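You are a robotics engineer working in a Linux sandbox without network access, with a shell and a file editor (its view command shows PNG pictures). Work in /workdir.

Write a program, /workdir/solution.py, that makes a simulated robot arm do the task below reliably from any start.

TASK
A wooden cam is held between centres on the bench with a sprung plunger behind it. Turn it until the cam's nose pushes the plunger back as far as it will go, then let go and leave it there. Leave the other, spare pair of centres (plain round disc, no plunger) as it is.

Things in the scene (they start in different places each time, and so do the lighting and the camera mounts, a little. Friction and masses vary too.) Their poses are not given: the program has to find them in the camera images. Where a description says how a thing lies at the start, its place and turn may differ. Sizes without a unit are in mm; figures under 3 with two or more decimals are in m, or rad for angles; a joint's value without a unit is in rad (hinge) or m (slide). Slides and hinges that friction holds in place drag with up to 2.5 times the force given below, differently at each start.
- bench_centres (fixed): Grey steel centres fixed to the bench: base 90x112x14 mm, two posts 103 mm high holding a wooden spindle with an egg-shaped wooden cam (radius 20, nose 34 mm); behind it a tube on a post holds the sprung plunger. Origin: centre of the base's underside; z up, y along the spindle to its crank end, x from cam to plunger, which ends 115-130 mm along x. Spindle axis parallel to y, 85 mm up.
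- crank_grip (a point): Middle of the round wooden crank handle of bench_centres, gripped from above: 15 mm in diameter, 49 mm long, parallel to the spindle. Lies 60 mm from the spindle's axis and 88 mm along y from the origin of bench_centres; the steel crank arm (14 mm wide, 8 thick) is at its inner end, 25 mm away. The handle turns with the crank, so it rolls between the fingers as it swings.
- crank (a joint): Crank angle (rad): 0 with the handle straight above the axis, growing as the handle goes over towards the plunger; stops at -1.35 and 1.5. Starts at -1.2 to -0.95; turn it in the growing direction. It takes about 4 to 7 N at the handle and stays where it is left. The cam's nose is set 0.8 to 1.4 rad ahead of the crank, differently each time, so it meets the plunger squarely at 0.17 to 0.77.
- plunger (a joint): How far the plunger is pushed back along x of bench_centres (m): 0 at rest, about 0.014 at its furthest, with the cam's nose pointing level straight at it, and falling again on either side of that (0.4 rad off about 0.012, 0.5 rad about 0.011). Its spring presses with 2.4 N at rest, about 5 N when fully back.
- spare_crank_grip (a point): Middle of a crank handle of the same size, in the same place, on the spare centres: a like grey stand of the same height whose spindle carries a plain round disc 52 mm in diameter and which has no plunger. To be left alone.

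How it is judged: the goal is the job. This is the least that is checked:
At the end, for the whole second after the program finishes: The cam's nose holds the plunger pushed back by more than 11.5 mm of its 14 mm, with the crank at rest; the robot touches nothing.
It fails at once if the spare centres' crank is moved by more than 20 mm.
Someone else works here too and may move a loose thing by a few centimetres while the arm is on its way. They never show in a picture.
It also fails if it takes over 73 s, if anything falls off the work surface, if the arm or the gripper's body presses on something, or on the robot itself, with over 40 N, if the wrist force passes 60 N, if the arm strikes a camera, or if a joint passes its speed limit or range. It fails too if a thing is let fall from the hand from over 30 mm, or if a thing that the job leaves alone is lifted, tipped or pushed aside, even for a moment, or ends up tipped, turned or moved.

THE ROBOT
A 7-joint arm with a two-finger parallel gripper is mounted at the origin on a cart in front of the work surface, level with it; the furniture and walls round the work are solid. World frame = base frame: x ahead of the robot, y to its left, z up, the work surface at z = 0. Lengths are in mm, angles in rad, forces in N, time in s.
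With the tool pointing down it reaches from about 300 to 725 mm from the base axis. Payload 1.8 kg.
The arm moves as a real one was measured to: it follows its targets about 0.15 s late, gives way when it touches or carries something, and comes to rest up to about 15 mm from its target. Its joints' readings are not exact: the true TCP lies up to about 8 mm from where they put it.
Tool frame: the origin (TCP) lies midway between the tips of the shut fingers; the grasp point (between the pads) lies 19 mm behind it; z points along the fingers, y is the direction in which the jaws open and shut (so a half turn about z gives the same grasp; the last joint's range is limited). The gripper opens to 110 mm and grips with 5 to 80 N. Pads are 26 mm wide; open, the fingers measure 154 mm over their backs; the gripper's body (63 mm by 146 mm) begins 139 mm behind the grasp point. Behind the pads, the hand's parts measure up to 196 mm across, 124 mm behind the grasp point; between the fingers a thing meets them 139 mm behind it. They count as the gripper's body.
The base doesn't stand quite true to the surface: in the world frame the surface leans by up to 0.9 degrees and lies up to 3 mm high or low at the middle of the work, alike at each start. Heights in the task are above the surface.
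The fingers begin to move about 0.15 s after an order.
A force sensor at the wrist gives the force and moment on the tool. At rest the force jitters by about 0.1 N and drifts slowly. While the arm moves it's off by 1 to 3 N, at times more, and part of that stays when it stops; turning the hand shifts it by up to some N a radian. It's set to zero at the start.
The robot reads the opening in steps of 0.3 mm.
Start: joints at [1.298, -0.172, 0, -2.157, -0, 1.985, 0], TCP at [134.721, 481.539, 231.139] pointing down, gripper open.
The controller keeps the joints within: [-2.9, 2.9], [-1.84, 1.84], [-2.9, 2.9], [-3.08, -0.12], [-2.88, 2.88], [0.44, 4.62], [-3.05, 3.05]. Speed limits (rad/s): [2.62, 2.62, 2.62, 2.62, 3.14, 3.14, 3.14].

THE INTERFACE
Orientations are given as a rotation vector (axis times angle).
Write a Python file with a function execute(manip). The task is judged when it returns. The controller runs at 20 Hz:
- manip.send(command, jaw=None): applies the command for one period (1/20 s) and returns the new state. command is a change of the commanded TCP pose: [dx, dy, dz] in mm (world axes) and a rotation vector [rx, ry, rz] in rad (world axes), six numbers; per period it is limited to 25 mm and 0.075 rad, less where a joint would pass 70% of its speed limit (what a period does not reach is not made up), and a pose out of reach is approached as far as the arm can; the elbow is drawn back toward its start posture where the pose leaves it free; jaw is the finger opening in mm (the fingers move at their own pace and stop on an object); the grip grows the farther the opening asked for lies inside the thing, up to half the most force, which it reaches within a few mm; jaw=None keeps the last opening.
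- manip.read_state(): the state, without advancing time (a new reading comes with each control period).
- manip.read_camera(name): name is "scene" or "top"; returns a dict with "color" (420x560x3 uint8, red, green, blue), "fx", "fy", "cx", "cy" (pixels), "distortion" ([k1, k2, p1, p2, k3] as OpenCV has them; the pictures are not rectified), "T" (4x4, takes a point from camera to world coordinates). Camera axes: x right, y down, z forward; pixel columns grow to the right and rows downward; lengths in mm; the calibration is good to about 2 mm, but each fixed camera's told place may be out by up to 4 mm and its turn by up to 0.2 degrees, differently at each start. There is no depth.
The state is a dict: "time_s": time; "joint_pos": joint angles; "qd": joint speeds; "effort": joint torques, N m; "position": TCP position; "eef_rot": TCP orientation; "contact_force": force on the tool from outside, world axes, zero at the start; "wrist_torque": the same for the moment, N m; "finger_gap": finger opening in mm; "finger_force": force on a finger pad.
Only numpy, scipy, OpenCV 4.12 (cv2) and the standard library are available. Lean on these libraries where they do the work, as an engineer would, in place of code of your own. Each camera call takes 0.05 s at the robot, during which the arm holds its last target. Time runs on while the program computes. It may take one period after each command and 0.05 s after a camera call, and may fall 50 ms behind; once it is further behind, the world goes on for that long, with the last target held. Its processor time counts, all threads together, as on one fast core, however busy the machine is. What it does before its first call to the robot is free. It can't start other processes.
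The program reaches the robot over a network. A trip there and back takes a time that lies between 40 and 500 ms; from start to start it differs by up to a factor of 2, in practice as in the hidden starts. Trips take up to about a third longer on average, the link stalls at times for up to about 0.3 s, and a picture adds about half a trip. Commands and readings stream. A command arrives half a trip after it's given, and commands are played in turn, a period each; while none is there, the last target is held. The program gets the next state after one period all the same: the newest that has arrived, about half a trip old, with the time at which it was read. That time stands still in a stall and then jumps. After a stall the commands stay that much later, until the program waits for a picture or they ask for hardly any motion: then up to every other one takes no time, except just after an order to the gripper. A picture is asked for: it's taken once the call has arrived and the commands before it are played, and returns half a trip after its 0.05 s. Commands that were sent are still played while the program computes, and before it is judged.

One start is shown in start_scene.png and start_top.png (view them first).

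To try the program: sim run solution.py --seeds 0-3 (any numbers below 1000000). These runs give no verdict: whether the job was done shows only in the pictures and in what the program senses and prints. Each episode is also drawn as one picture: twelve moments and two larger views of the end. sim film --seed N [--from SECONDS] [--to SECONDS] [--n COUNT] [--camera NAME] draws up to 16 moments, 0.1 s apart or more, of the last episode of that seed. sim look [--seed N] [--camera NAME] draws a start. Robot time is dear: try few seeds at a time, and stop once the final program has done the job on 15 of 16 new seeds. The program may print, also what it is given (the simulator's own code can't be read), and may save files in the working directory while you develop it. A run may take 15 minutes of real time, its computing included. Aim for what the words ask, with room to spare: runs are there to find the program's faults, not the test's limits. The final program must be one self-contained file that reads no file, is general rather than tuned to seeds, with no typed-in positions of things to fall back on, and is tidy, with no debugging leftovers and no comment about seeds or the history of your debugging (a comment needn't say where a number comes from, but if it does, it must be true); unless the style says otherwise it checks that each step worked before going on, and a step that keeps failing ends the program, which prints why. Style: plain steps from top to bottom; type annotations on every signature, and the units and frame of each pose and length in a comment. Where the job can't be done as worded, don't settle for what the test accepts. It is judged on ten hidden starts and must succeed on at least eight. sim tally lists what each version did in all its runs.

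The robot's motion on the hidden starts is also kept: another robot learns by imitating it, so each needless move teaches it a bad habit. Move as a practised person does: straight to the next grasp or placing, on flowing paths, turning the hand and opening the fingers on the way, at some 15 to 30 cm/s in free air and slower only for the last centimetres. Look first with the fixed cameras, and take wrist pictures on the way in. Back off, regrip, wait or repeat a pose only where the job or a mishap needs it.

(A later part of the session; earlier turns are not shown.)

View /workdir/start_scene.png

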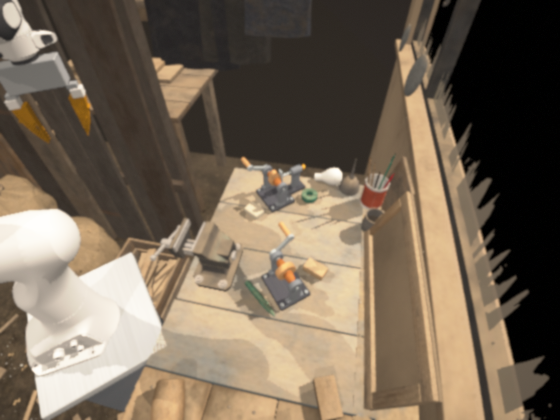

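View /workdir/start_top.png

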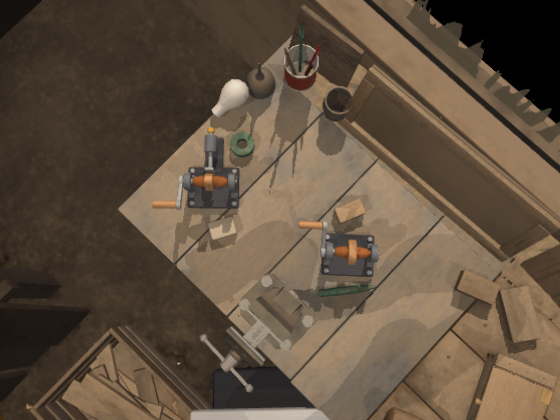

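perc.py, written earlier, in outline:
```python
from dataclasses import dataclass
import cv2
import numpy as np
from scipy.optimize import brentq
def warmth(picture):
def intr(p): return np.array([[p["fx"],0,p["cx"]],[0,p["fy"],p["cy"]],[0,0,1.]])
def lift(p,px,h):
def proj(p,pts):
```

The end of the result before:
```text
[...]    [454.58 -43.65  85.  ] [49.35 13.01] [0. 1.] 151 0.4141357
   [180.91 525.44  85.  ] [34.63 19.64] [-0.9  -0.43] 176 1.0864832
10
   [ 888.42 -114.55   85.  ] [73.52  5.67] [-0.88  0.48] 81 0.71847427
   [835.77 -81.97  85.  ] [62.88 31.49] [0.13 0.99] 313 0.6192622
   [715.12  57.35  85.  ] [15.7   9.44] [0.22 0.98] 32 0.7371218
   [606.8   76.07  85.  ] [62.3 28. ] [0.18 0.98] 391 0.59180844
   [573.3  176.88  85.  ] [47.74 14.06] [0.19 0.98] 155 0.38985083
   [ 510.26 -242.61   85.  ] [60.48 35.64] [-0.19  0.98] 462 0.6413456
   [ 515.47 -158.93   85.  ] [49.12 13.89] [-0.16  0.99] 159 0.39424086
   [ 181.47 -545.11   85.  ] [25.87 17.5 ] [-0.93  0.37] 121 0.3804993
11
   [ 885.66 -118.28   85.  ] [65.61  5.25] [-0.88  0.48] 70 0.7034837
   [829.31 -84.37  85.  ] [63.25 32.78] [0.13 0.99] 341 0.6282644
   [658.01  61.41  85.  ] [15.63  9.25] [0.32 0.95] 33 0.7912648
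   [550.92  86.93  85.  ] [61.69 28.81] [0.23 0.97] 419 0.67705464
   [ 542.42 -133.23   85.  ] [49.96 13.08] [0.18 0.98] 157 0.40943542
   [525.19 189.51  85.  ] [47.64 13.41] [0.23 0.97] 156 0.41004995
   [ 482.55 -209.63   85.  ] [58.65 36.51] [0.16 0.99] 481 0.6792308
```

```bash
cd /workdir; cat > vis.py <<'E'
from dataclasses import dataclass
import cv2
import numpy as np
from perc import warmth,lift,proj,blobs
def stand_pts(st,loc):
    o,yaw=st;c,s=np.cos(yaw),np.sin(yaw)
    return o+np.asarray(loc)@np.array([[c,-s,0],[s,c,0],[0,0,1]]).T
def samp(p,img,pts):
    uv=proj(p,pts).astype(np.float32)
    return cv2.remap(img,uv[...,0],uv[...,1],cv2.INTER_LINEAR)
def find(p):
    w=warmth(p);B=blobs(p,w,.2,85)
    B=blobs(p,w,.45,85)
    from scipy.ndimage import binary_closing
    m=cv2.morphologyEx((w>.45).astype(np.uint8),cv2.MORPH_CLOSE,np.ones((13,13),np.uint8))
    B=blobs(p,m.astype(float),.5,85)
    res=[]
    for s in B:
        if not(50<s[1][0]<85 and 12<s[1][1]<45):continue
        for k in B:
            if k[1][0]>22: continue
            d=k[0]-s[0]
            if 100<np.linalg.norm(d)<130: res.append((s,k))
    return w,res
if __name__=="__main__":
    import pickle
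    np.set_printoptions(precision=2,suppress=True)
    ims=[]
    for i in range(12):
        p=pickle.load(open(f'data/s{i}.pkl','rb'))['top']
        w,res=find(p)
        s,k=res[0];d=k[0]-s[0];yaw=np.arctan2(d[1],d[0])
        st=(s[0]*[1,1,0],yaw)
        best=[]
        for th in np.arange(-1.45,-.7,.01):
            u,v=np.meshgrid(np.arange(-12,12.1,1),np.arange(70,107,2.))
            a=samp(p,w,stand_pts(st,np.stack([60*np.sin(th)+u*1.0,v,85+60*np.cos(th)+0*u],-1))).mean(0)
            k_=np.where(abs(u[0])<=6,1/13,np.where(abs(u[0])>=9,-1/8,0))
            best.append((a@k_,th))
        c,th=max(best)
        print(i,len(res),s[0],s[1],np.linalg.norm(d).round(1),round(yaw,3),round(np.arctan(-s[2][0]/s[2][1]),3),k[1],round(c,2),round(th,2))
        u,v=np.meshgrid(np.arange(-80,135,.4),np.arange(130,-70,-.4))
        z=np.where((v>58)&(u<-35),85+60*np.cos(th),85)
        im=samp(p,p['color'],stand_pts(st,np.stack([u,v,z],-1)))[...,::-1].copy()
        f=lambda x,y:(int((x+80)/.4),int((130-y)/.4))
        cv2.line(im,f(0,-60),f(0,70),(0,255,0));cv2.line(im,f(-30,0),f(130,0),(0,255,0))
        x=60*np.sin(th);cv2.rectangle(im,f(x-7.5,63.5),f(x+7.5,112.5),(255,0,0))
        ims.append(im)
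    cv2.imwrite('pics/c.png',np.vstack([np.hstack(ims[r*4:r*4+4]) for r in range(3)]))
E
python3 vis.py
```

View /workdir/pics/c.png

```text
0 1 [627.   122.03  85.  ] [68.61 20.12] 110.7 -0.239 -0.243 [14.81  8.13] 0.34 -1.07
1 1 [ 495.23 -226.75   85.  ] [69.53 19.42] 110.0 0.231 0.212 [14.44  8.06] 0.42 -0.99
2 1 [651.79 -38.15  85.  ] [72.21 19.34] 110.4 -0.74 -0.735 [14.25  8.09] 0.32 -0.97
3 1 [ 479.68 -207.18   85.  ] [70.14 19.19] 110.3 -0.321 -0.322 [14.78  8.04] 0.36 -1.04
4 1 [545.71 109.53  85.  ] [65.73 21.01] 108.7 0.054 0.037 [13.62  8.01] 0.3 -1.05
5 1 [ 453.3  -195.34   85.  ] [69.63 19.3 ] 109.7 -0.305 -0.32 [14.12  7.84] 0.3 -0.96
6 1 [582.54  79.18  85.  ] [66.04 18.86] 110.4 -0.052 -0.064 [12.44  8.33] 0.27 -1.06
7 1 [ 499.24 -210.99   85.  ] [66.58 22.26] 110.2 -0.127 -0.135 [14.23  8.17] 0.43 -1.07
8 1 [567.75 108.33  85.  ] [68.21 20.14] 110.1 0.154 0.139 [14.52  8.56] 0.24 -1.13
9 1 [ 502.62 -131.08   85.  ] [66.26 20.72] 110.1 0.032 0.013 [12.59  8.43] 0.35 -0.94
10 1 [607.01  75.52  85.  ] [67.81 19.08] 109.3 -0.17 -0.192 [14.18  8.58] 0.33 -1.12
11 1 [550.92  86.91  85.  ] [67.04 19.56] 109.6 -0.234 -0.232 [14.35  8.34] 0.36 -1.05
```

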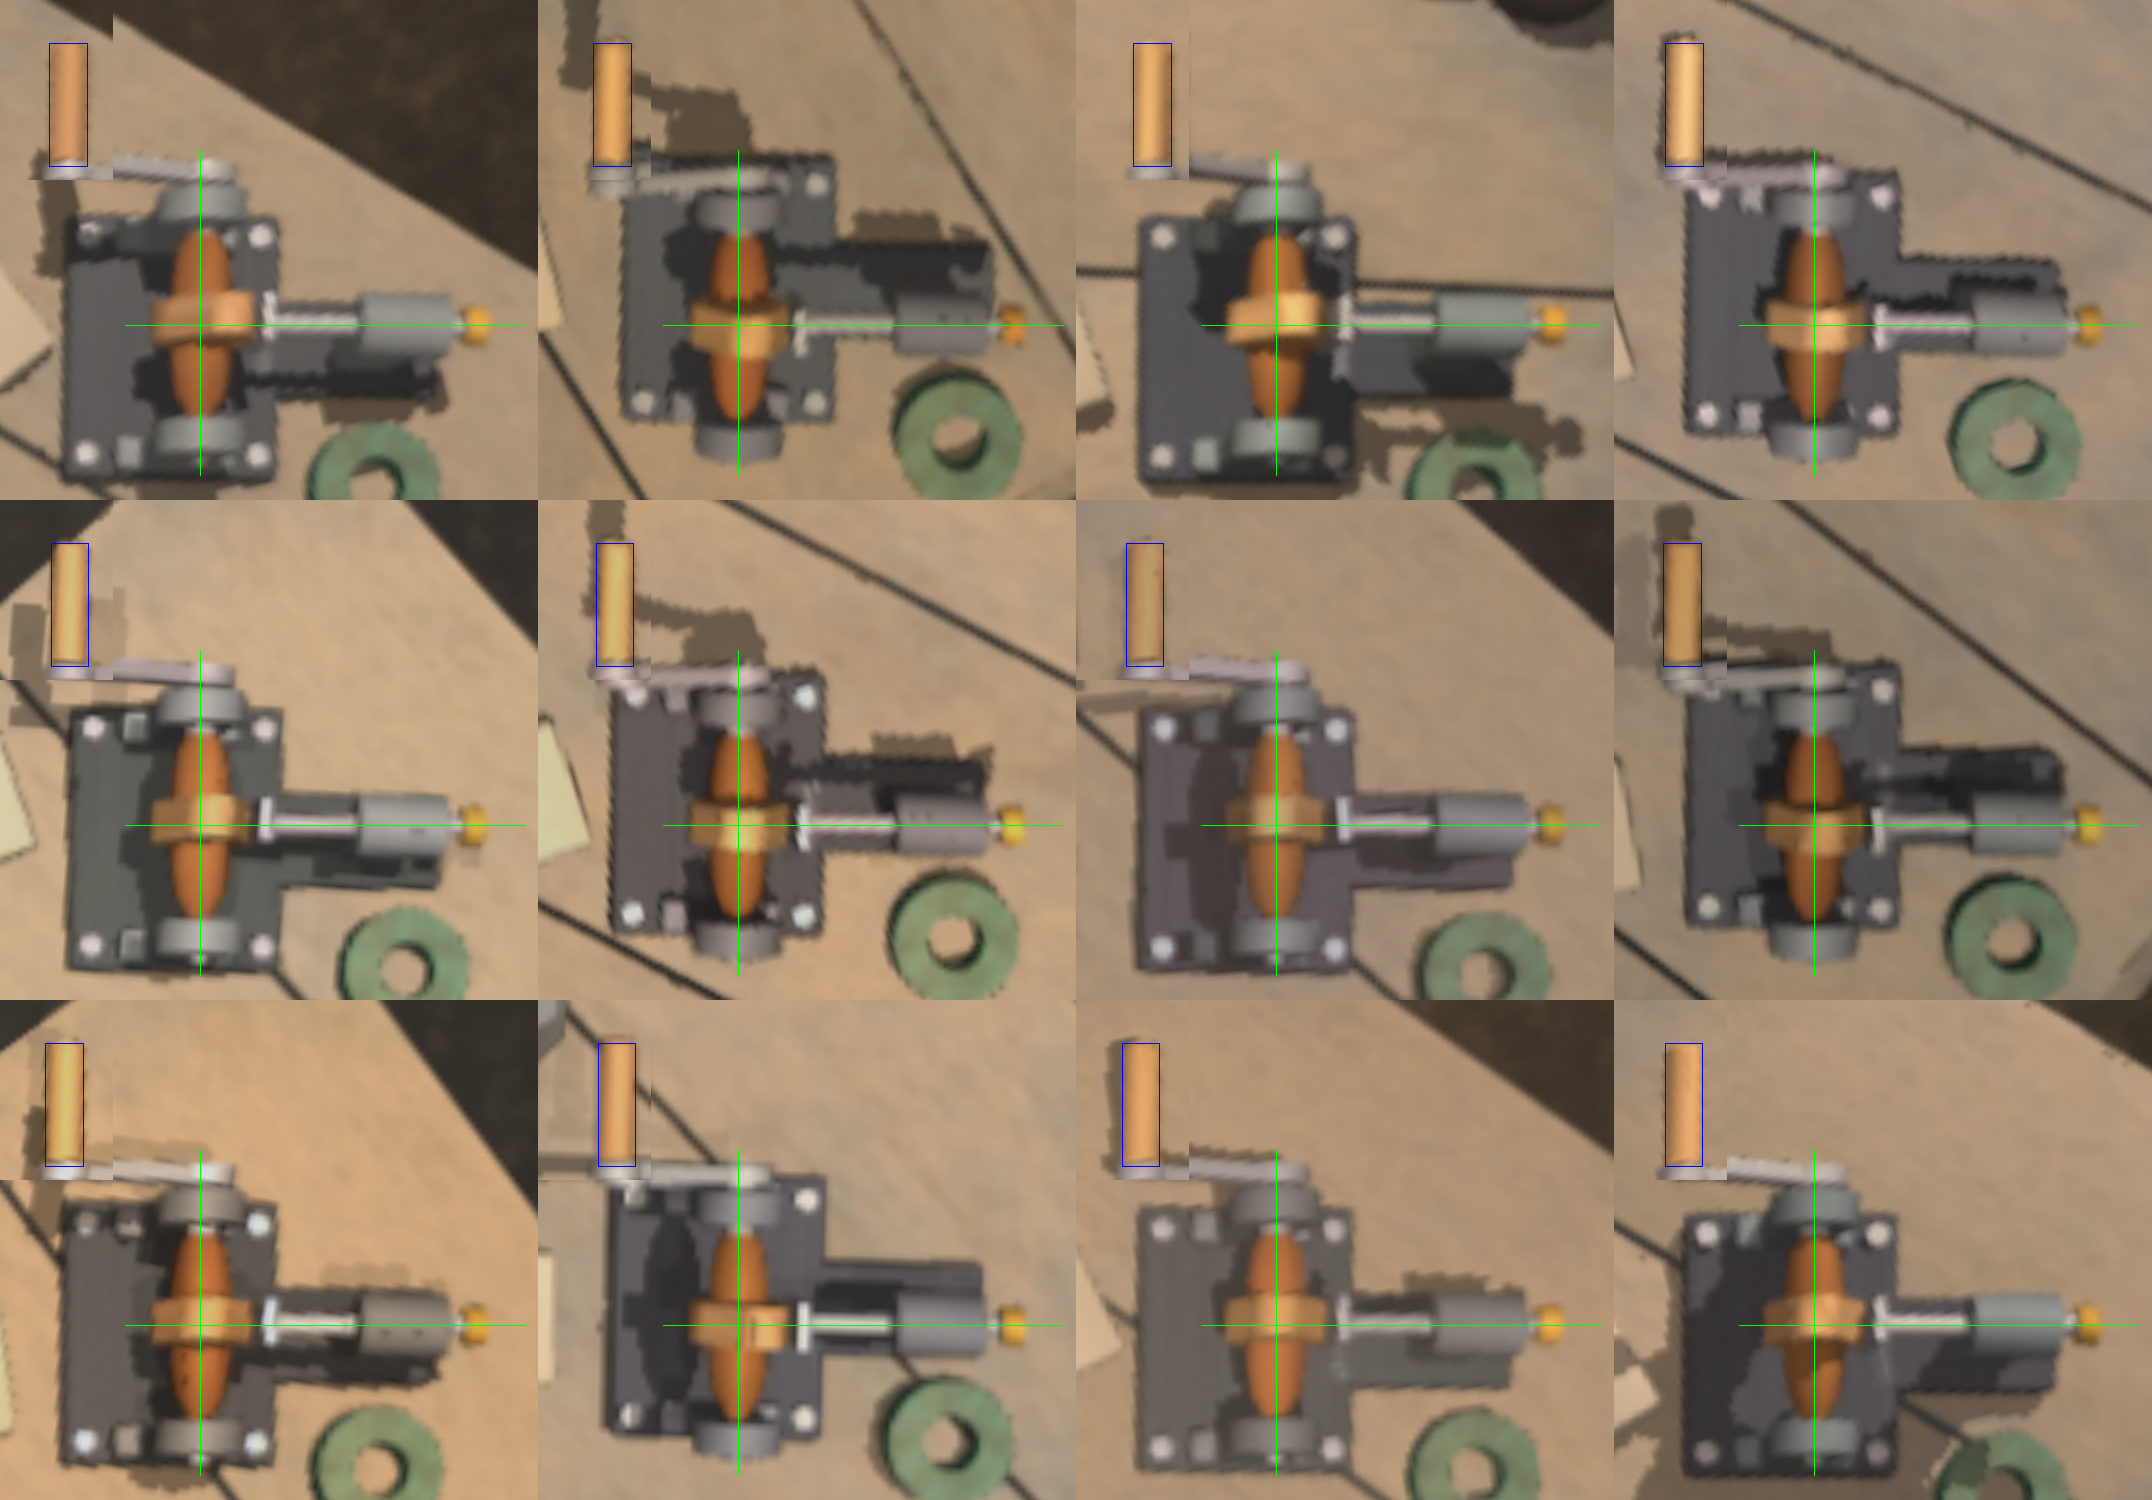

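```bash
cd /workdir; mkdir -p logs; cat > mk.py <<'E'
import re,sys
perc=open('perc.py').read().split('if __name__')[0]
vis=open('vis.py').read().split('if __name__')[0].replace('from perc import warmth,lift,proj,blobs','')
open('exp.py','w').write(perc+vis+open('exp_body.py').read())
E
cat > exp_body.py <<'E'
import pickle,hashlib
from scipy.spatial.transform import Rotation as R
def execute(manip):
    log=[];pics=[]
    p=manip.read_camera('top');w,res=find(p)
    name=hashlib.md5(p['T'].tobytes()).hexdigest()[:6]
    s,k=res[0];d=k[0]-s[0];yaw=np.arctan2(d[1],d[0]);st=(s[0]*[1,1,0],yaw)
    best=[]
    for th in np.arange(-1.45,-.7,.01):
        u,v=np.meshgrid(np.arange(-12,12.1,1),np.arange(70,107,2.))
        a=samp(p,w,stand_pts(st,np.stack([60*np.sin(th)+u*1.0,v,85+60*np.cos(th)+0*u],-1))).mean(0)
        best.append((a@np.where(abs(u[0])<=6,1/13,np.where(abs(u[0])>=9,-1/8,0)),th))
    th0=max(best)[1]
    S=manip.read_state();cmd=S['position'].copy();rot=R.from_rotvec(S['eef_rot'])
    def go(pos,r=None,jaw=None,tag=''):
        nonlocal cmd,rot,S
        r=rot if r is None else r
        S=manip.send(np.r_[pos-cmd,(r*rot.inv()).as_rotvec()],jaw);cmd=pos.copy();rot=r
        log.append((tag,cmd.copy(),r.as_rotvec(),S))
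    def mj(n): 
        t=np.arange(1,n+1)/n;return 10*t**3-15*t**4+6*t**5
    def line(to,n,tag):
        a=cmd.copy()
        for f in mj(n): go(a+f*(to-a),tag=tag)
    def hold(n,jaw=None,tag='hold'):
        for _ in range(n): go(cmd,jaw=jaw,tag=tag)
    def tcp(th): return stand_pts(st,[60*np.sin(th),91,85+60*np.cos(th)-25+4*(th-th0)])
    a=yaw+np.pi/2
    goal=R.from_euler('z',a)*R.from_euler('x',np.pi)
    g=tcp(th0);hov=g+[0,0,50];p0=cmd.copy();r0=rot;dr=(goal*r0.inv()).as_rotvec()
    for f in mj(60):
        c1=p0+(hov-p0)*.4;c1[2]=p0[2];c2=hov.copy();c2[2]=p0[2]
        go((1-f)**3*p0+3*f*(1-f)**2*c1+3*f*f*(1-f)*c2+f**3*hov,R.from_rotvec(dr*f)*r0,55,'travel')
    hold(16)
    bias=cmd-S['position'];print('bias',bias,'rot',(R.from_rotvec(S['eef_rot'])*goal.inv()).as_rotvec())
    pics.append(('hover',len(log),manip.read_camera('scene')))
    line(g+bias,20,'down');hold(14);print('err',S['position']-g)
    pics.append(('down',len(log),manip.read_camera('scene')))
    hold(24,13,'grip');print('grip',S['finger_gap'],S['finger_force'],S['contact_force'],S['position']-g)
    th=th0
    for to,n in [(-.5,24)]+[(x,8) for x in np.arange(-.3,1.11,.2)]:
        for f in mj(n): go(tcp(th+f*(to-th))+bias,tag='turn')
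        th=to;hold(6)
        pics.append((to,len(log),manip.read_camera('top')))
        pics.append((to,len(log),manip.read_camera('scene')))
        hold(1)
        print(round(to,2),(S['position']-tcp(th)).round(1),S['contact_force'].round(1),S['finger_gap'],round(S['finger_force'],1))
    hold(14,50,'open');line(cmd+[0,0,70],16,'up');hold(8)
    pics.append(('end',len(log),manip.read_camera('top')))
    pickle.dump(dict(log=log,pics=pics,p=p,st=st,th0=th0,bias=bias),open(f'logs/{name}.pkl','wb'))
E
python3 mk.py; sim run exp.py --seeds 1; ls pics logs
```

```text
seed 1: ran (26.07 s)
  peaks (forces smoothed over 0.04 s; joint_speed as a share of its limit): {'wrist_N': 21.33, 'joint_speed': 0.43}
  printed:
    bias [ 13.75201778 -12.98589618  -3.44298801] rot [-0.00388804  0.02596705 -0.01062257]
    err [-1.10231468  0.70179542 -2.94593322]
    grip 13.2 4.344351548054881 [ 2.6368361   0.75470215 -0.62847206] [ 3.16191489  1.66730074 -1.21007509]
    -0.5 [-12.6  -2.1 -14. ] [-7.2 -0.9 -6.3] 13.2 5.7
    -0.3 [-17.   -3.  -11.4] [-9.2 -1.3 -3.2] 13.2 6.6
    -0.1 [-23.7  -4.5 -10. ] [-13.1  -1.6  -0.3] 13.2 8.0
    0.1 [-28.3  -5.5  -5.9] [-15.4  -2.1   4.3] 13.2 9.3
    0.3 [-29.1  -5.7   0.6] [-16.7  -2.   10.2] 13.2 9.9
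    0.5 [-23.6  -4.6   4.2] [-13.1  -1.5  11.4] 13.2 8.6
    0.7 [-22.9  -4.3   4.4] [-10.3  -1.8   9.8] 13.2 7.9
    0.9 [-20.   -3.6   3.9] [-9.1 -1.4  9.2] 13.2 7.4
    1.1 [-22.6  -3.8  -3.1] [-10.3  -1.3   4. ] 13.2 5.6
seed 1 drawn, picture: /workdir/pics/film_13_1.png
1 run
logs:
5895a8.pkl

pics:
c.png
film_13_1.png
look_1.png
look_2.png
m_scene.png
m_top.png
z.png
```

View /workdir/pics/film_13_1.png

```bash
cd /workdir; cat > an.py <<'E'
import pickle,cv2,numpy as np,sys
from vis import *
np.set_printoptions(precision=1,suppress=True,linewidth=200)
D=pickle.load(open(sys.argv[1],'rb'));st=D['st']
c,s=np.cos(st[1]),np.sin(st[1]);Rz=np.array([[c,-s,0],[s,c,0],[0,0,1]])
from scipy.spatial.transform import Rotation as R
for i,(tag,cmd,r,S) in enumerate(D['log']):
    if i%3==0: print(i,tag,round(S['time_s'],2),(cmd-st[0])@Rz,(S['position']-st[0])@Rz,(S['position']-cmd)@Rz,S['contact_force']@Rz,S['finger_gap'],round(S['finger_force'],1),(R.from_rotvec(S['eef_rot'])*R.from_rotvec(r).inv()).as_rotvec()@Rz*1000)
T=[];Sc=[]
for tag,n,p in D['pics']:
    uv=proj(p,stand_pts(st,[[20,30,100]]))[0].astype(int)
    if p['fx']>500: T.append(cv2.resize(p['color'][uv[1]-70:uv[1]+60,uv[0]-70:uv[0]+60,::-1],None,fx=3,fy=3,interpolation=cv2.INTER_CUBIC))
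    else: Sc.append(cv2.resize(p['color'][uv[1]-80:uv[1]+50,uv[0]-65:uv[0]+65,::-1],None,fx=3,fy=3,interpolation=cv2.INTER_CUBIC))
A=T+Sc
while len(A)%5:A.append(A[0]*0)
cv2.imwrite('pics/c.png',np.vstack([np.hstack(A[i:i+5]) for i in range(0,len(A),5)]))
E
python3 an.py logs/5895a8.pkl
```

View /workdir/pics/c.png

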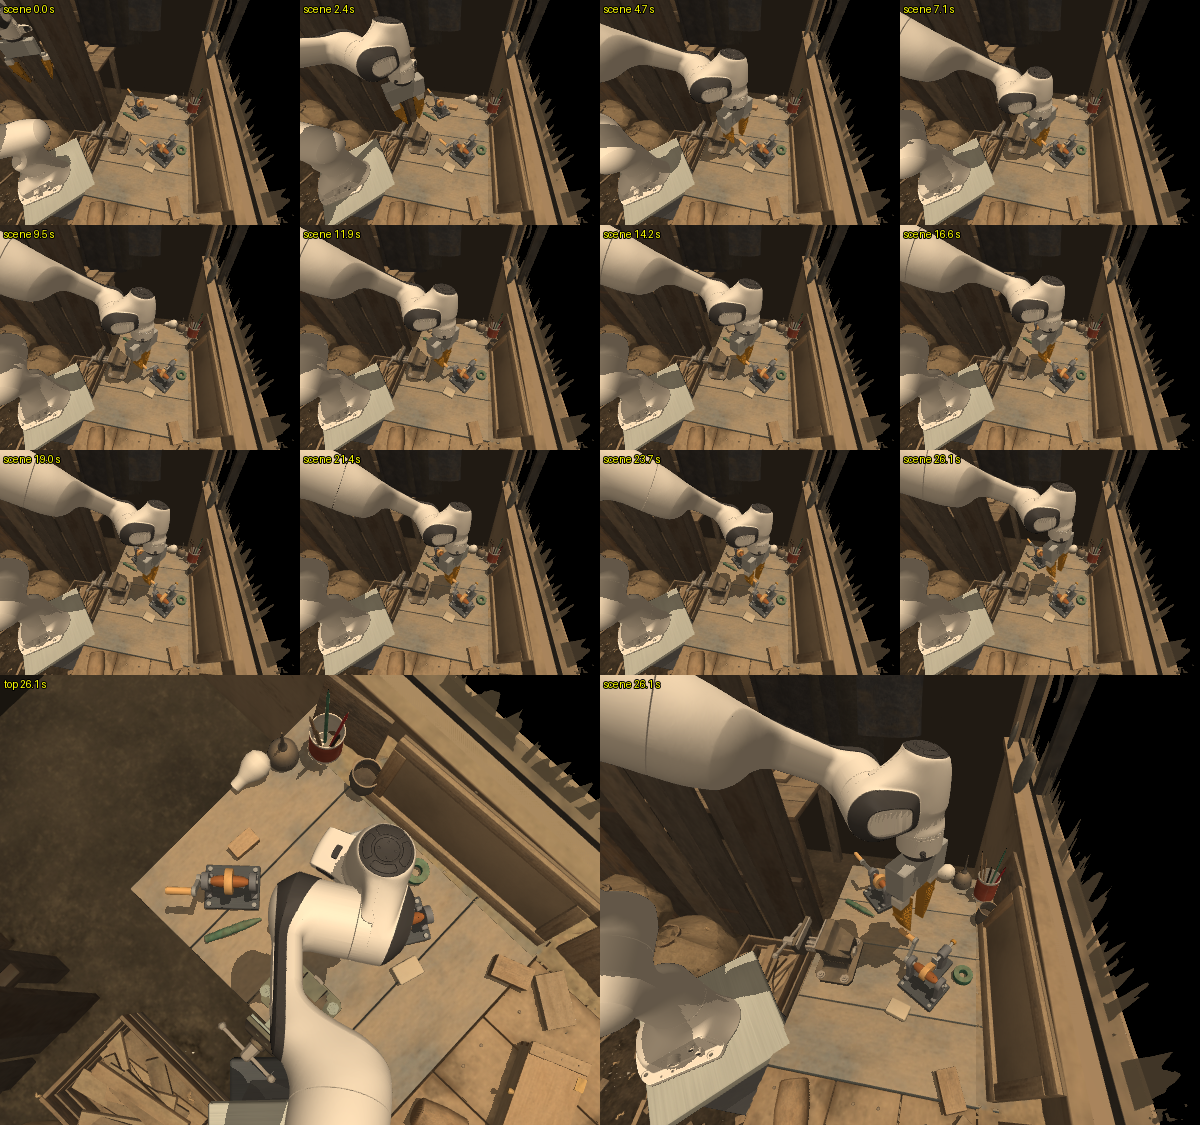

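```text
0 travel 0.33 [-188.7  772.   229.5] [-188.7  772.1  229.5] [-0.  0.  0.] [-0.   0.1 -0. ] 110.55 0.0 [ 0. -0. -0.]
3 travel 0.47 [-188.3  769.9  229.5] [-188.7  772.1  229.5] [-0.4  2.2  0. ] [-0.  -0.  -0.1] 110.55 0.0 [-0.   0.  -1.3]
6 travel 0.62 [-186.5  761.2  229.5] [-188.7  772.1  229.5] [-2.2 10.9  0. ] [ 0.2  0.1 -0.2] 110.55 0.0 [-0.   0.  -6.7]
9 travel 0.77 [-182.7  742.6  229.5] [-188.7  772.1  229.5] [-6.  29.5  0. ] [0.1 0.1 0. ] 78.21000000000001 0.0 [ -0.1   0.  -17.9]
12 travel 0.93 [-176.4  711.7  229.5] [-188.1  771.4  229.2] [-11.6  59.7  -0.2] [-0.8  0.9 -0.1] 55.77 0.0 [ -0.6   0.5 -37.8]
15 travel 1.07 [-167.4  667.4  229.3] [-184.4  764.   227.2] [-17.   96.7  -2.1] [-1.5  1.4  0.1] 55.11 0.0 [ -4.2   4.2 -65.7]
18 travel 1.23 [-155.7  609.6  228.9] [-176.1  741.5  226. ] [-20.5 131.9  -2.9] [-1.2  1.9  0. ] 55.11 0.0 [ -6.7   9.  -89.6]
21 travel 1.38 [-141.5  540.   227.9] [-166.5  705.6  227.1] [-24.9 165.6  -0.8] [1.3 2.7 1. ] 55.11 0.0 [ -10.5   11.4 -112.3]
24 travel 1.52 [-125.7  462.4  225.9] [-154.3  653.8  228.2] [-28.6 191.4   2.3] [-0.2  1.7  0.8] 55.11 0.0 [ -17.5   14.4 -132.3]
27 travel 1.67 [-109.3  381.8  222.2] [-140.1  590.6  228.7] [-30.8 208.8   6.5] [-2.4  4.9 -0. ] 55.11 0.0 [ -22.2   18.9 -151.8]
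30 travel 1.82 [-93.5 304.3 216.5] [-124.5  509.4  228.5] [-30.9 205.1  11.9] [2.1 2.  3.4] 55.11 0.0 [ -19.2   23.9 -163.3]
33 travel 1.97 [-79.6 235.7 208.5] [-112.9  437.   226.9] [-33.3 201.3  18.4] [0.4 2.6 1. ] 55.11 0.0 [  -7.1   22.3 -171.1]
36 travel 2.12 [-68.3 180.3 198.4] [-101.   363.9  223.2] [-32.7 183.7  24.8] [-0.2  2.1 -0.8] 55.11 0.0 [   7.6   11.6 -168.7]
39 travel 2.27 [-60.1 140.  186.8] [-95.2 288.3 214.7] [-35.1 148.3  27.9] [ 3.2 -0.2  1.5] 55.11 0.0 [  14.3   12.2 -156.3]
42 travel 2.42 [-54.9 114.1 174.8] [-88.  228.5 206.9] [-33.2 114.5  32.1] [-0.7 -2.1  0.3] 55.11 0.0 [  28.5    2.9 -141.3]
45 travel 2.58 [-52.   99.9 163.5] [-77.4 183.8 197.5] [-25.5  83.9  34. ] [ 1.   1.2 -0.5] 55.11 0.0 [  38.1   -8.2 -122.2]
48 travel 2.73 [-50.7  93.5 154.3] [-69.3 149.  184.9] [-18.6  55.5  30.6] [ 0.6 -2.8  1.3] 55.11 0.0 [ 25.6  -6.8 -97.9]
51 travel 2.88 [-50.3  91.4 147.8] [-64.8 126.3 172.2] [-14.5  34.8  24.3] [ 0.4  0.6 -0.4] 55.11 0.0 [  9.3   2.3 -72.6]
54 travel 3.02 [-50.2  91.  144.2] [-62.6 116.  161.7] [-12.4  25.   17.5] [ 0.5 -0.1 -0.5] 55.11 0.0 [  4.   10.2 -51.6]
57 travel 3.17 [-50.2  91.  143. ] [-61.5 110.4 152. ] [-11.3  19.4   9. ] [ 0.5 -0.4 -0.6] 55.11 0.0 [  4.7  15.9 -32.7]
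60 hold 3.33 [-50.2  91.  142.9] [-60.9 108.  147.5] [-10.7  17.    4.6] [ 0.1  0.4 -0.4] 55.11 0.0 [  5.2  18.9 -20.5]
63 hold 3.48 [-50.2  91.  142.9] [-60.3 107.6 146.2] [-10.1  16.6   3.3] [0.6 0.3 0. ] 55.11 0.0 [  4.   21.2 -13.6]
66 hold 3.62 [-50.2  91.  142.9] [-60.3 107.4 145.9] [-10.1  16.4   3. ] [ 0.6  0.4 -0.2] 55.11 0.0 [  3.   23.1 -11.1]
69 hold 3.77 [-50.2  91.  142.9] [-60.4 107.  146.1] [-10.3  16.    3.2] [0.5 0.5 0. ] 55.11 0.0 [  2.6  24.3 -10.6]
72 hold 3.92 [-50.2  91.  142.9] [-60.5 106.9 146.3] [-10.4  15.9   3.4] [ 0.3  0.8 -0.3] 55.11 0.0 [  2.4  25.1 -10.6]
75 hold 4.08 [-50.2  91.  142.9] [-60.6 106.8 146.4] [-10.4  15.8   3.4] [ 0.4  0.6 -0.3] 55.11 0.0 [  2.2  26.2 -10.6]
78 down 4.62 [-49.9  90.6 141.5] [-61.  106.1 145.6] [-11.1  15.5   4.1] [ 0.5  0.4 -0.2] 55.11 0.0 [  0.6  30.1 -10.9]
81 down 4.76 [-48.5  88.4 134.2] [-61.1 106.  145.5] [-12.6  17.6  11.3] [ 0.5  0.3 -0.1] 55.11 0.0 [  0.5  30.4 -11.1]
84 down 4.92 [-45.9  84.6 121.2] [-60.8 106.3 145.7] [-14.9  21.7  24.6] [ 0.4  0.4 -0.1] 55.11 0.0 [  1.6  29.2 -11.2]
87 down 5.08 [-43.1  80.2 106.4] [-60.  106.  143.2] [-17.   25.8  36.8] [-0.1  0.9  0.6] 55.11 0.0 [  3.   26.  -10.8]
90 down 5.21 [-40.8  76.8  95. ] [-58.9 104.2 134.9] [-18.1  27.4  39.9] [0.5 0.6 0.4] 55.11 0.0 [  4.3  23.6 -10.6]
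93 down 5.38 [-39.8  75.3  89.9] [-56.6 100.  118.4] [-16.7  24.7  28.5] [-0.3  0.1 -1.4] 55.11 0.0 [  4.9  23.8 -10.6]
96 hold 5.53 [-39.7  75.2  89.5] [-54.   95.7 103.2] [-14.2  20.5  13.7] [ 1.1 -0.2  0.6] 55.11 0.0 [  3.9  26.8 -10.4]
99 hold 5.67 [-39.7  75.2  89.5] [-52.4  92.9  92.1] [-12.6  17.7   2.7] [ 0.8  0.3 -0.8] 55.11 0.0 [  2.7  30.1 -10. ]
102 hold 5.82 [-39.7  75.2  89.5] [-51.8  92.1  88.7] [-12.   16.9  -0.8] [ 0.3  0.2 -0.6] 55.11 0.0 [ 2.3 30.9 -9.8]
105 hold 5.97 [-39.7  75.2  89.5] [-51.4  92.   89.2] [-11.6  16.8  -0.2] [-0.3  0.5 -0.1] 55.11 0.0 [ 2.3 29.2 -9.9]
108 hold 6.12 [-39.7  75.2  89.5] [-51.2  91.9  89.8] [-11.4  16.7   0.3] [ 0.3  0.5 -0. ] 55.11 0.0 [  2.3  28.  -10.1]
111 grip 6.67 [-39.7  75.2  89.5] [-50.6  91.7  91.2] [-10.8  16.5   1.7] [ 0.3  0.2 -0.3] 55.11 0.0 [  1.7  25.3 -10.1]
114 grip 6.82 [-39.7  75.2  89.5] [-50.6  91.7  91.2] [-10.8  16.5   1.8] [ 0.3  0.4 -0.2] 55.11 0.0 [  1.7  25.3 -10.2]
117 grip 6.97 [-39.7  75.2  89.5] [-50.5  91.7  91.3] [-10.8  16.5   1.8] [0.3 0.4 0.2] 53.46 0.0 [  1.8  25.2 -10.2]
120 grip 7.12 [-39.7  75.2  89.5] [-48.2  91.8  91.8] [-8.5 16.6  2.3] [ 3.8  1.5 -0.7] 16.5 1.5 [  1.   19.1 -10.7]
123 grip 7.28 [-39.7  75.2  89.5] [-46.7  91.9  91.6] [-7.  16.6  2.1] [ 2.3 -0.1  0.1] 13.2 3.8 [ -0.9  16.6 -10. ]
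126 grip 7.42 [-39.7  75.2  89.5] [-46.7  91.9  91.7] [-6.9 16.6  2.2] [ 2.2  0.2 -0.8] 13.2 4.3 [ -0.3  16.1 -10.6]
129 grip 7.58 [-39.7  75.2  89.5] [-46.7  91.9  91.7] [-6.9 16.7  2.2] [ 2.5  0.1 -0.7] 13.2 4.3 [ -0.2  16.2 -10.7]
132 grip 7.72 [-39.7  75.2  89.5] [-46.7  91.9  91.7] [-7.  16.7  2.2] [ 2.8  0.  -0.8] 13.2 4.3 [ -0.2  16.3 -10.8]
135 turn 7.88 [-39.7  75.2  89.6] [-46.7  91.9  91.7] [-7.  16.7  2.1] [ 2.8  0.  -0.8] 13.2 4.3 [ -0.2  16.3 -10.8]
138 turn 8.02 [-38.7  75.2  91.2] [-46.7  91.9  91.7] [-8.  16.7  0.5] [ 2.6  0.1 -0.4] 13.2 4.3 [ -0.1  16.4 -10.8]
141 turn 8.18 [-36.1  75.2  94.9] [-46.7  91.9  91.7] [-10.6  16.7  -3.2] [ 2.6  0.2 -0.5] 13.2 4.3 [ -0.1  16.4 -10.8]
144 turn 8.32 [-31.9  75.2  99.9] [-46.7  91.9  91.8] [-14.7  16.7  -8.1] [ 2.4  0.  -1.4] 13.2 4.3 [ -0.4  16.3 -10.8]
147 turn 8.47 [-26.8  75.2 104.9] [-46.4  91.9  92.1] [-19.5  16.6 -12.8] [ 0.9 -0.1 -3.6] 13.2 4.1 [ -1.5  16.3 -10.5]
150 turn 8.62 [-22.2  75.2 108.6] [-45.9  91.7  92.4] [-23.7  16.5 -16.2] [-2.4  0.4 -5.2] 13.2 4.5 [-3.3 16.4 -9.4]
153 turn 8.78 [-19.3  75.2 110.6] [-45.6  91.7  93.2] [-26.4  16.5 -17.4] [-4.8  0.3 -8.1] 13.2 5.0 [-3.7 19.2 -8.2]
156 turn 8.93 [-18.4  75.2 111.2] [-44.8  91.7  95.1] [-26.4  16.5 -16.1] [-7.   0.7 -8.3] 13.2 5.4 [-2.5 26.3 -5.8]
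159 hold 9.07 [-18.4  75.2 111.2] [-42.9  91.8  98.4] [-24.5  16.6 -12.8] [-7.2  0.3 -7.1] 13.2 5.7 [-1.2 32.1 -3.4]
162 hold 9.22 [-18.4  75.2 111.2] [-41.6  91.8 100.5] [-23.2  16.6 -10.7] [-6.6  0.5 -6.4] 13.2 5.8 [-0.5 34.7 -2.5]
165 turn 10.18 [-18.2  75.2 111.3] [-41.5  91.8 100.6] [-23.3  16.6 -10.7] [-7.   0.8 -6.3] 13.2 5.7 [-0.4 36.3 -4.4]
168 turn 10.33 [-13.   75.2 114.2] [-41.5  91.8 100.6] [-28.6  16.6 -13.6] [-7.   0.8 -6.5] 13.2 5.7 [-0.3 36.2 -4.4]
171 turn 10.47 [ -7.5  75.2 116.6] [-41.5  91.8 100.6] [-34.   16.6 -16. ] [-7.1  0.6 -6.5] 13.2 5.7 [-0.4 36.2 -4.5]
174 hold 10.63 [ -7.3  75.2 116.6] [-40.8  91.8 101.5] [-33.4  16.6 -15.2] [-8.6  0.3 -6.9] 13.2 6.2 [-0.5 37.3 -3.8]
177 hold 10.78 [ -7.3  75.2 116.6] [-37.3  91.9 105.9] [-30.   16.7 -10.7] [-9.5  2.  -4.6] 13.2 6.7 [-0.  40.7  0. ]
180 turn 11.71 [ -7.1  75.2 116.7] [-34.9  91.9 108.6] [-27.8  16.7  -8.1] [-9.3  0.9 -3.2] 13.2 6.6 [ 1.4 44.5  0.7]
183 turn 11.86 [ -1.5  75.2 118.5] [-34.9  91.9 108.7] [-33.4  16.7  -9.9] [-9.4  1.  -3.1] 13.2 6.6 [ 1.4 44.5  0.7]
186 turn 12.01 [  4.2  75.2 119.8] [-34.9  91.9 108.7] [-39.2  16.7 -11.1] [-9.4  0.6 -3.1] 13.2 6.6 [ 1.4 44.6  0.7]
189 hold 12.16 [  4.4  75.2 119.8] [-34.4  91.9 109.1] [-38.8  16.7 -10.7] [-11.2   0.9  -3.2] 13.2 7.2 [ 1.3 45.7  1.6]
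192 hold 12.31 [  4.4  75.2 119.8] [-31.1  92.  112.3] [-35.5  16.8  -7.5] [-12.5   0.6  -1.6] 13.2 7.9 [ 1.7 49.8  5.9]
195 turn 13.22 [  4.6  75.2 119.8] [-30.1  92.  113.2] [-34.7  16.8  -6.6] [-13.2   1.1  -0.5] 13.2 8.0 [ 4.1 58.   7.5]
198 turn 13.38 [ 10.4  75.2 120.5] [-30.1  92.  113.2] [-40.5  16.8  -7.3] [-13.1   1.3  -0.3] 13.2 8.0 [ 4.1 58.   7.5]
201 turn 13.53 [ 16.2  75.2 120.6] [-30.1  92.  113.2] [-46.3  16.8  -7.4] [-13.1   1.1  -0.6] 13.2 8.0 [ 4.1 58.   7.5]
204 hold 13.68 [ 16.4  75.2 120.6] [-29.5  92.1 113.6] [-45.9  16.8  -7. ] [-15.1   0.5   0.2] 13.2 8.6 [ 4.1 58.9  8.4]
207 hold 13.82 [ 16.4  75.2 120.6] [-26.1  92.1 116. ] [-42.5  16.9  -4.6] [-15.6  -0.1   2.1] 13.2 9.4 [ 4.2 61.9 12.5]
210 turn 14.75 [ 16.6  75.2 120.6] [-22.9  92.1 118.2] [-39.5  16.9  -2.4] [-15.7   1.3   4.2] 13.2 9.3 [ 5.6 66.4 15.5]
213 turn 14.91 [ 22.3  75.2 120.1] [-22.9  92.1 118.2] [-45.2  16.9  -2. ] [-15.8   1.5   4.3] 13.2 9.3 [ 5.6 66.4 15.5]
216 turn 15.06 [ 28.   75.2 119.1] [-22.9  92.1 118.2] [-50.8  16.9  -0.9] [-15.5   1.5   4.1] 13.2 9.3 [ 5.6 66.4 15.5]
219 hold 15.2 [ 28.1  75.2 119. ] [-22.2  92.1 118.5] [-50.3  16.9  -0.6] [-17.6   0.9   4.6] 13.2 9.8 [ 5.4 66.7 16.4]
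222 hold 15.36 [ 28.1  75.2 119. ] [-17.5  92.1 120.7] [-45.7  16.9   1.6] [-17.6   1.    8.8] 13.2 10.3 [ 4.5 67.7 20.3]
225 turn 16.28 [ 28.3  75.2 119. ] [-11.9  92.1 123.1] [-40.3  16.9   4.1] [-16.7   1.8  10. ] 13.2 9.9 [ 4.8 66.4 21. ]
228 turn 16.43 [ 33.8  75.2 117.4] [-11.9  92.1 123.1] [-45.7  16.9   5.7] [-16.7   1.9  10.2] 13.2 9.9 [ 4.8 66.4 21. ]
231 turn 16.58 [ 39.   75.2 115.3] [-11.9  92.1 123.1] [-50.9  16.9   7.9] [-16.7   1.8  10. ] 13.2 9.9 [ 4.8 66.4 21.1]
234 hold 16.73 [ 39.2  75.2 115.2] [-10.9  92.1 123.2] [-50.1  16.9   8.1] [-17.6   2.3  11.5] 13.2 10.2 [ 4.3 65.9 21.5]
237 hold 16.88 [ 39.2  75.2 115.2] [ -5.1  92.  123.6] [-44.3  16.8   8.4] [-15.6   1.3  11.8] 13.2 9.6 [ 2.3 63.9 22.2]
240 turn 17.82 [ 39.3  75.2 115.1] [  4.7  91.9 122.8] [-34.6  16.7   7.7] [-13.1   1.6  11.3] 13.2 8.6 [ 5.1 59.5 21.6]
243 turn 17.95 [ 44.3  75.2 112.4] [  4.7  91.9 122.8] [-39.6  16.7  10.4] [-12.9   1.8  11.5] 13.2 8.6 [ 5.1 59.5 21.6]
246 turn 18.1 [ 48.9  75.2 109.3] [  4.7  91.9 122.8] [-44.2  16.7  13.5] [-12.7   1.6  11.5] 13.2 8.6 [ 5.1 59.5 21.6]
249 hold 18.27 [ 49.1  75.2 109.2] [  5.5  92.  122.7] [-43.6  16.8  13.5] [-12.9   1.   11.9] 13.2 8.6 [ 5.  59.6 22. ]
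252 hold 18.42 [ 49.1  75.2 109.2] [  9.7  92.  121.1] [-39.4  16.8  11.9] [-12.    0.1  11.6] 13.2 8.3 [ 4.9 60.9 22.5]
255 turn 19.34 [ 49.2  75.2 109.1] [ 15.4  92.  117. ] [-33.8  16.8   7.9] [-10.6   0.6   9.8] 13.2 7.9 [ 8.6 64.2 22.1]
258 turn 19.49 [ 53.5  75.2 105.5] [ 15.4  92.  117. ] [-38.1  16.8  11.5] [-10.4   0.5  10. ] 13.2 7.9 [ 8.6 64.2 22.1]
261 turn 19.63 [ 57.3  75.2 101.6] [ 15.4  92.  117. ] [-41.9  16.8  15.5] [-10.7   0.5   9.7] 13.2 7.9 [ 8.6 64.2 22.1]
264 hold 19.79 [ 57.4  75.2 101.4] [ 15.9  92.1 116.8] [-41.5  16.9  15.4] [-10.6  -0.4  10.6] 13.2 7.9 [ 8.5 64.1 22.3]
267 hold 19.94 [ 57.4  75.2 101.4] [ 20.2  92.1 114.1] [-37.2  16.8  12.7] [-10.3   0.4  10.3] 13.2 7.7 [ 7.  61.7 22.7]
270 turn 20.88 [ 57.5  75.2 101.3] [ 26.7  92.  108.7] [-30.8  16.8   7.5] [-9.3  0.7  9.2] 13.2 7.4 [ 8.8 58.8 22. ]
273 turn 21.02 [60.9 75.2 96.9] [ 26.7  92.  108.7] [-34.2  16.8  11.8] [-9.4  0.6  9.3] 13.2 7.4 [ 8.8 58.8 22. ]
276 turn 21.17 [63.8 75.2 92.3] [ 26.7  92.  108.7] [-37.1  16.8  16.4] [-9.3  0.9  9.5] 13.2 7.4 [ 8.8 58.8 22. ]
279 hold 21.32 [63.9 75.2 92.1] [ 27.3  92.1 108.3] [-36.6  16.9  16.2] [-9.4  0.6  9.8] 13.2 7.3 [ 8.4 58.  22.2]
282 hold 21.48 [63.9 75.2 92.1] [ 31.   92.  104.4] [-32.9  16.8  12.2] [-8.5  0.4  8.6] 13.2 6.6 [ 6.9 54.9 22.4]
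285 open 22.4 [63.9 75.2 92.1] [30.7 92.5 92.4] [-33.2  17.3   0.3] [-10.6   1.3   4. ] 13.2 5.6 [12.1 65.1 22. ]
288 open 22.55 [63.9 75.2 92.1] [30.7 92.5 92.4] [-33.2  17.3   0.3] [-10.5   1.1   4. ] 13.2 5.6 [12.1 65.1 22. ]
291 open 22.7 [63.9 75.2 92.1] [30.7 92.5 92.4] [-33.2  17.3   0.3] [-10.6   0.9   4. ] 13.2 5.6 [12.1 65.1 22. ]
294 open 22.85 [63.9 75.2 92.1] [44.2 91.5 94. ] [-19.7  16.3   1.9] [2.  0.6 0.5] 42.9 0.0 [ 4.9 33.8 21.4]
297 open 22.99 [63.9 75.2 92.1] [49.6 91.8 93.5] [-14.3  16.6   1.4] [0.2 0.  0.3] 49.5 0.2 [ 3.9 26.4 23.3]
300 up 23.14 [63.9 75.2 93.3] [49.8 91.8 92.6] [-14.1  16.6  -0.6] [-0.2  0.5  0.3] 49.83 0.2 [ 4.4 26.7 23. ]
303 up 23.28 [ 63.9  75.2 104.7] [49.8 91.8 92.7] [-14.1  16.6 -12.1] [-0.6  0.8  0.3] 50.16 0.3 [ 4.5 26.5 22.9]
306 up 23.44 [ 63.9  75.2 127.1] [49.8 91.8 92.7] [-14.   16.6 -34.4] [-0.5  0.4 -0.2] 50.16 0.3 [ 4.5 26.5 22.9]
309 up 23.6 [ 63.9  75.2 149.5] [50.7 91.4 93.5] [-13.2  16.2 -56.1] [-5.2  1.5 -1.8] 50.16 2.8 [ 3.6 24.9 22.8]
312 up 23.73 [ 63.9  75.2 161. ] [51.  90.4 99.1] [-12.9  15.2 -61.9] [-7.1  0.6 -5.1] 50.16 3.1 [ 3.7 25.1 21.4]
315 hold 23.89 [ 63.9  75.2 162.1] [ 51.2  89.1 122.9] [-12.7  13.9 -39.2] [-5.4  0.1 -4.5] 50.16 3.1 [ 4.2 26.5 19. ]
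318 hold 24.04 [ 63.9  75.2 162.1] [ 53.5  87.9 149. ] [-10.4  12.7 -13.2] [0.5 1.8 0. ] 50.16 0.0 [-1.1 16.5 18.7]
321 hold 24.2 [ 63.9  75.2 162.1] [ 62.2  84.9 164.4] [-1.7  9.7  2.2] [0.5 0.2 2.5] 50.16 0.0 [-12.6  -8.3  19.5]
```

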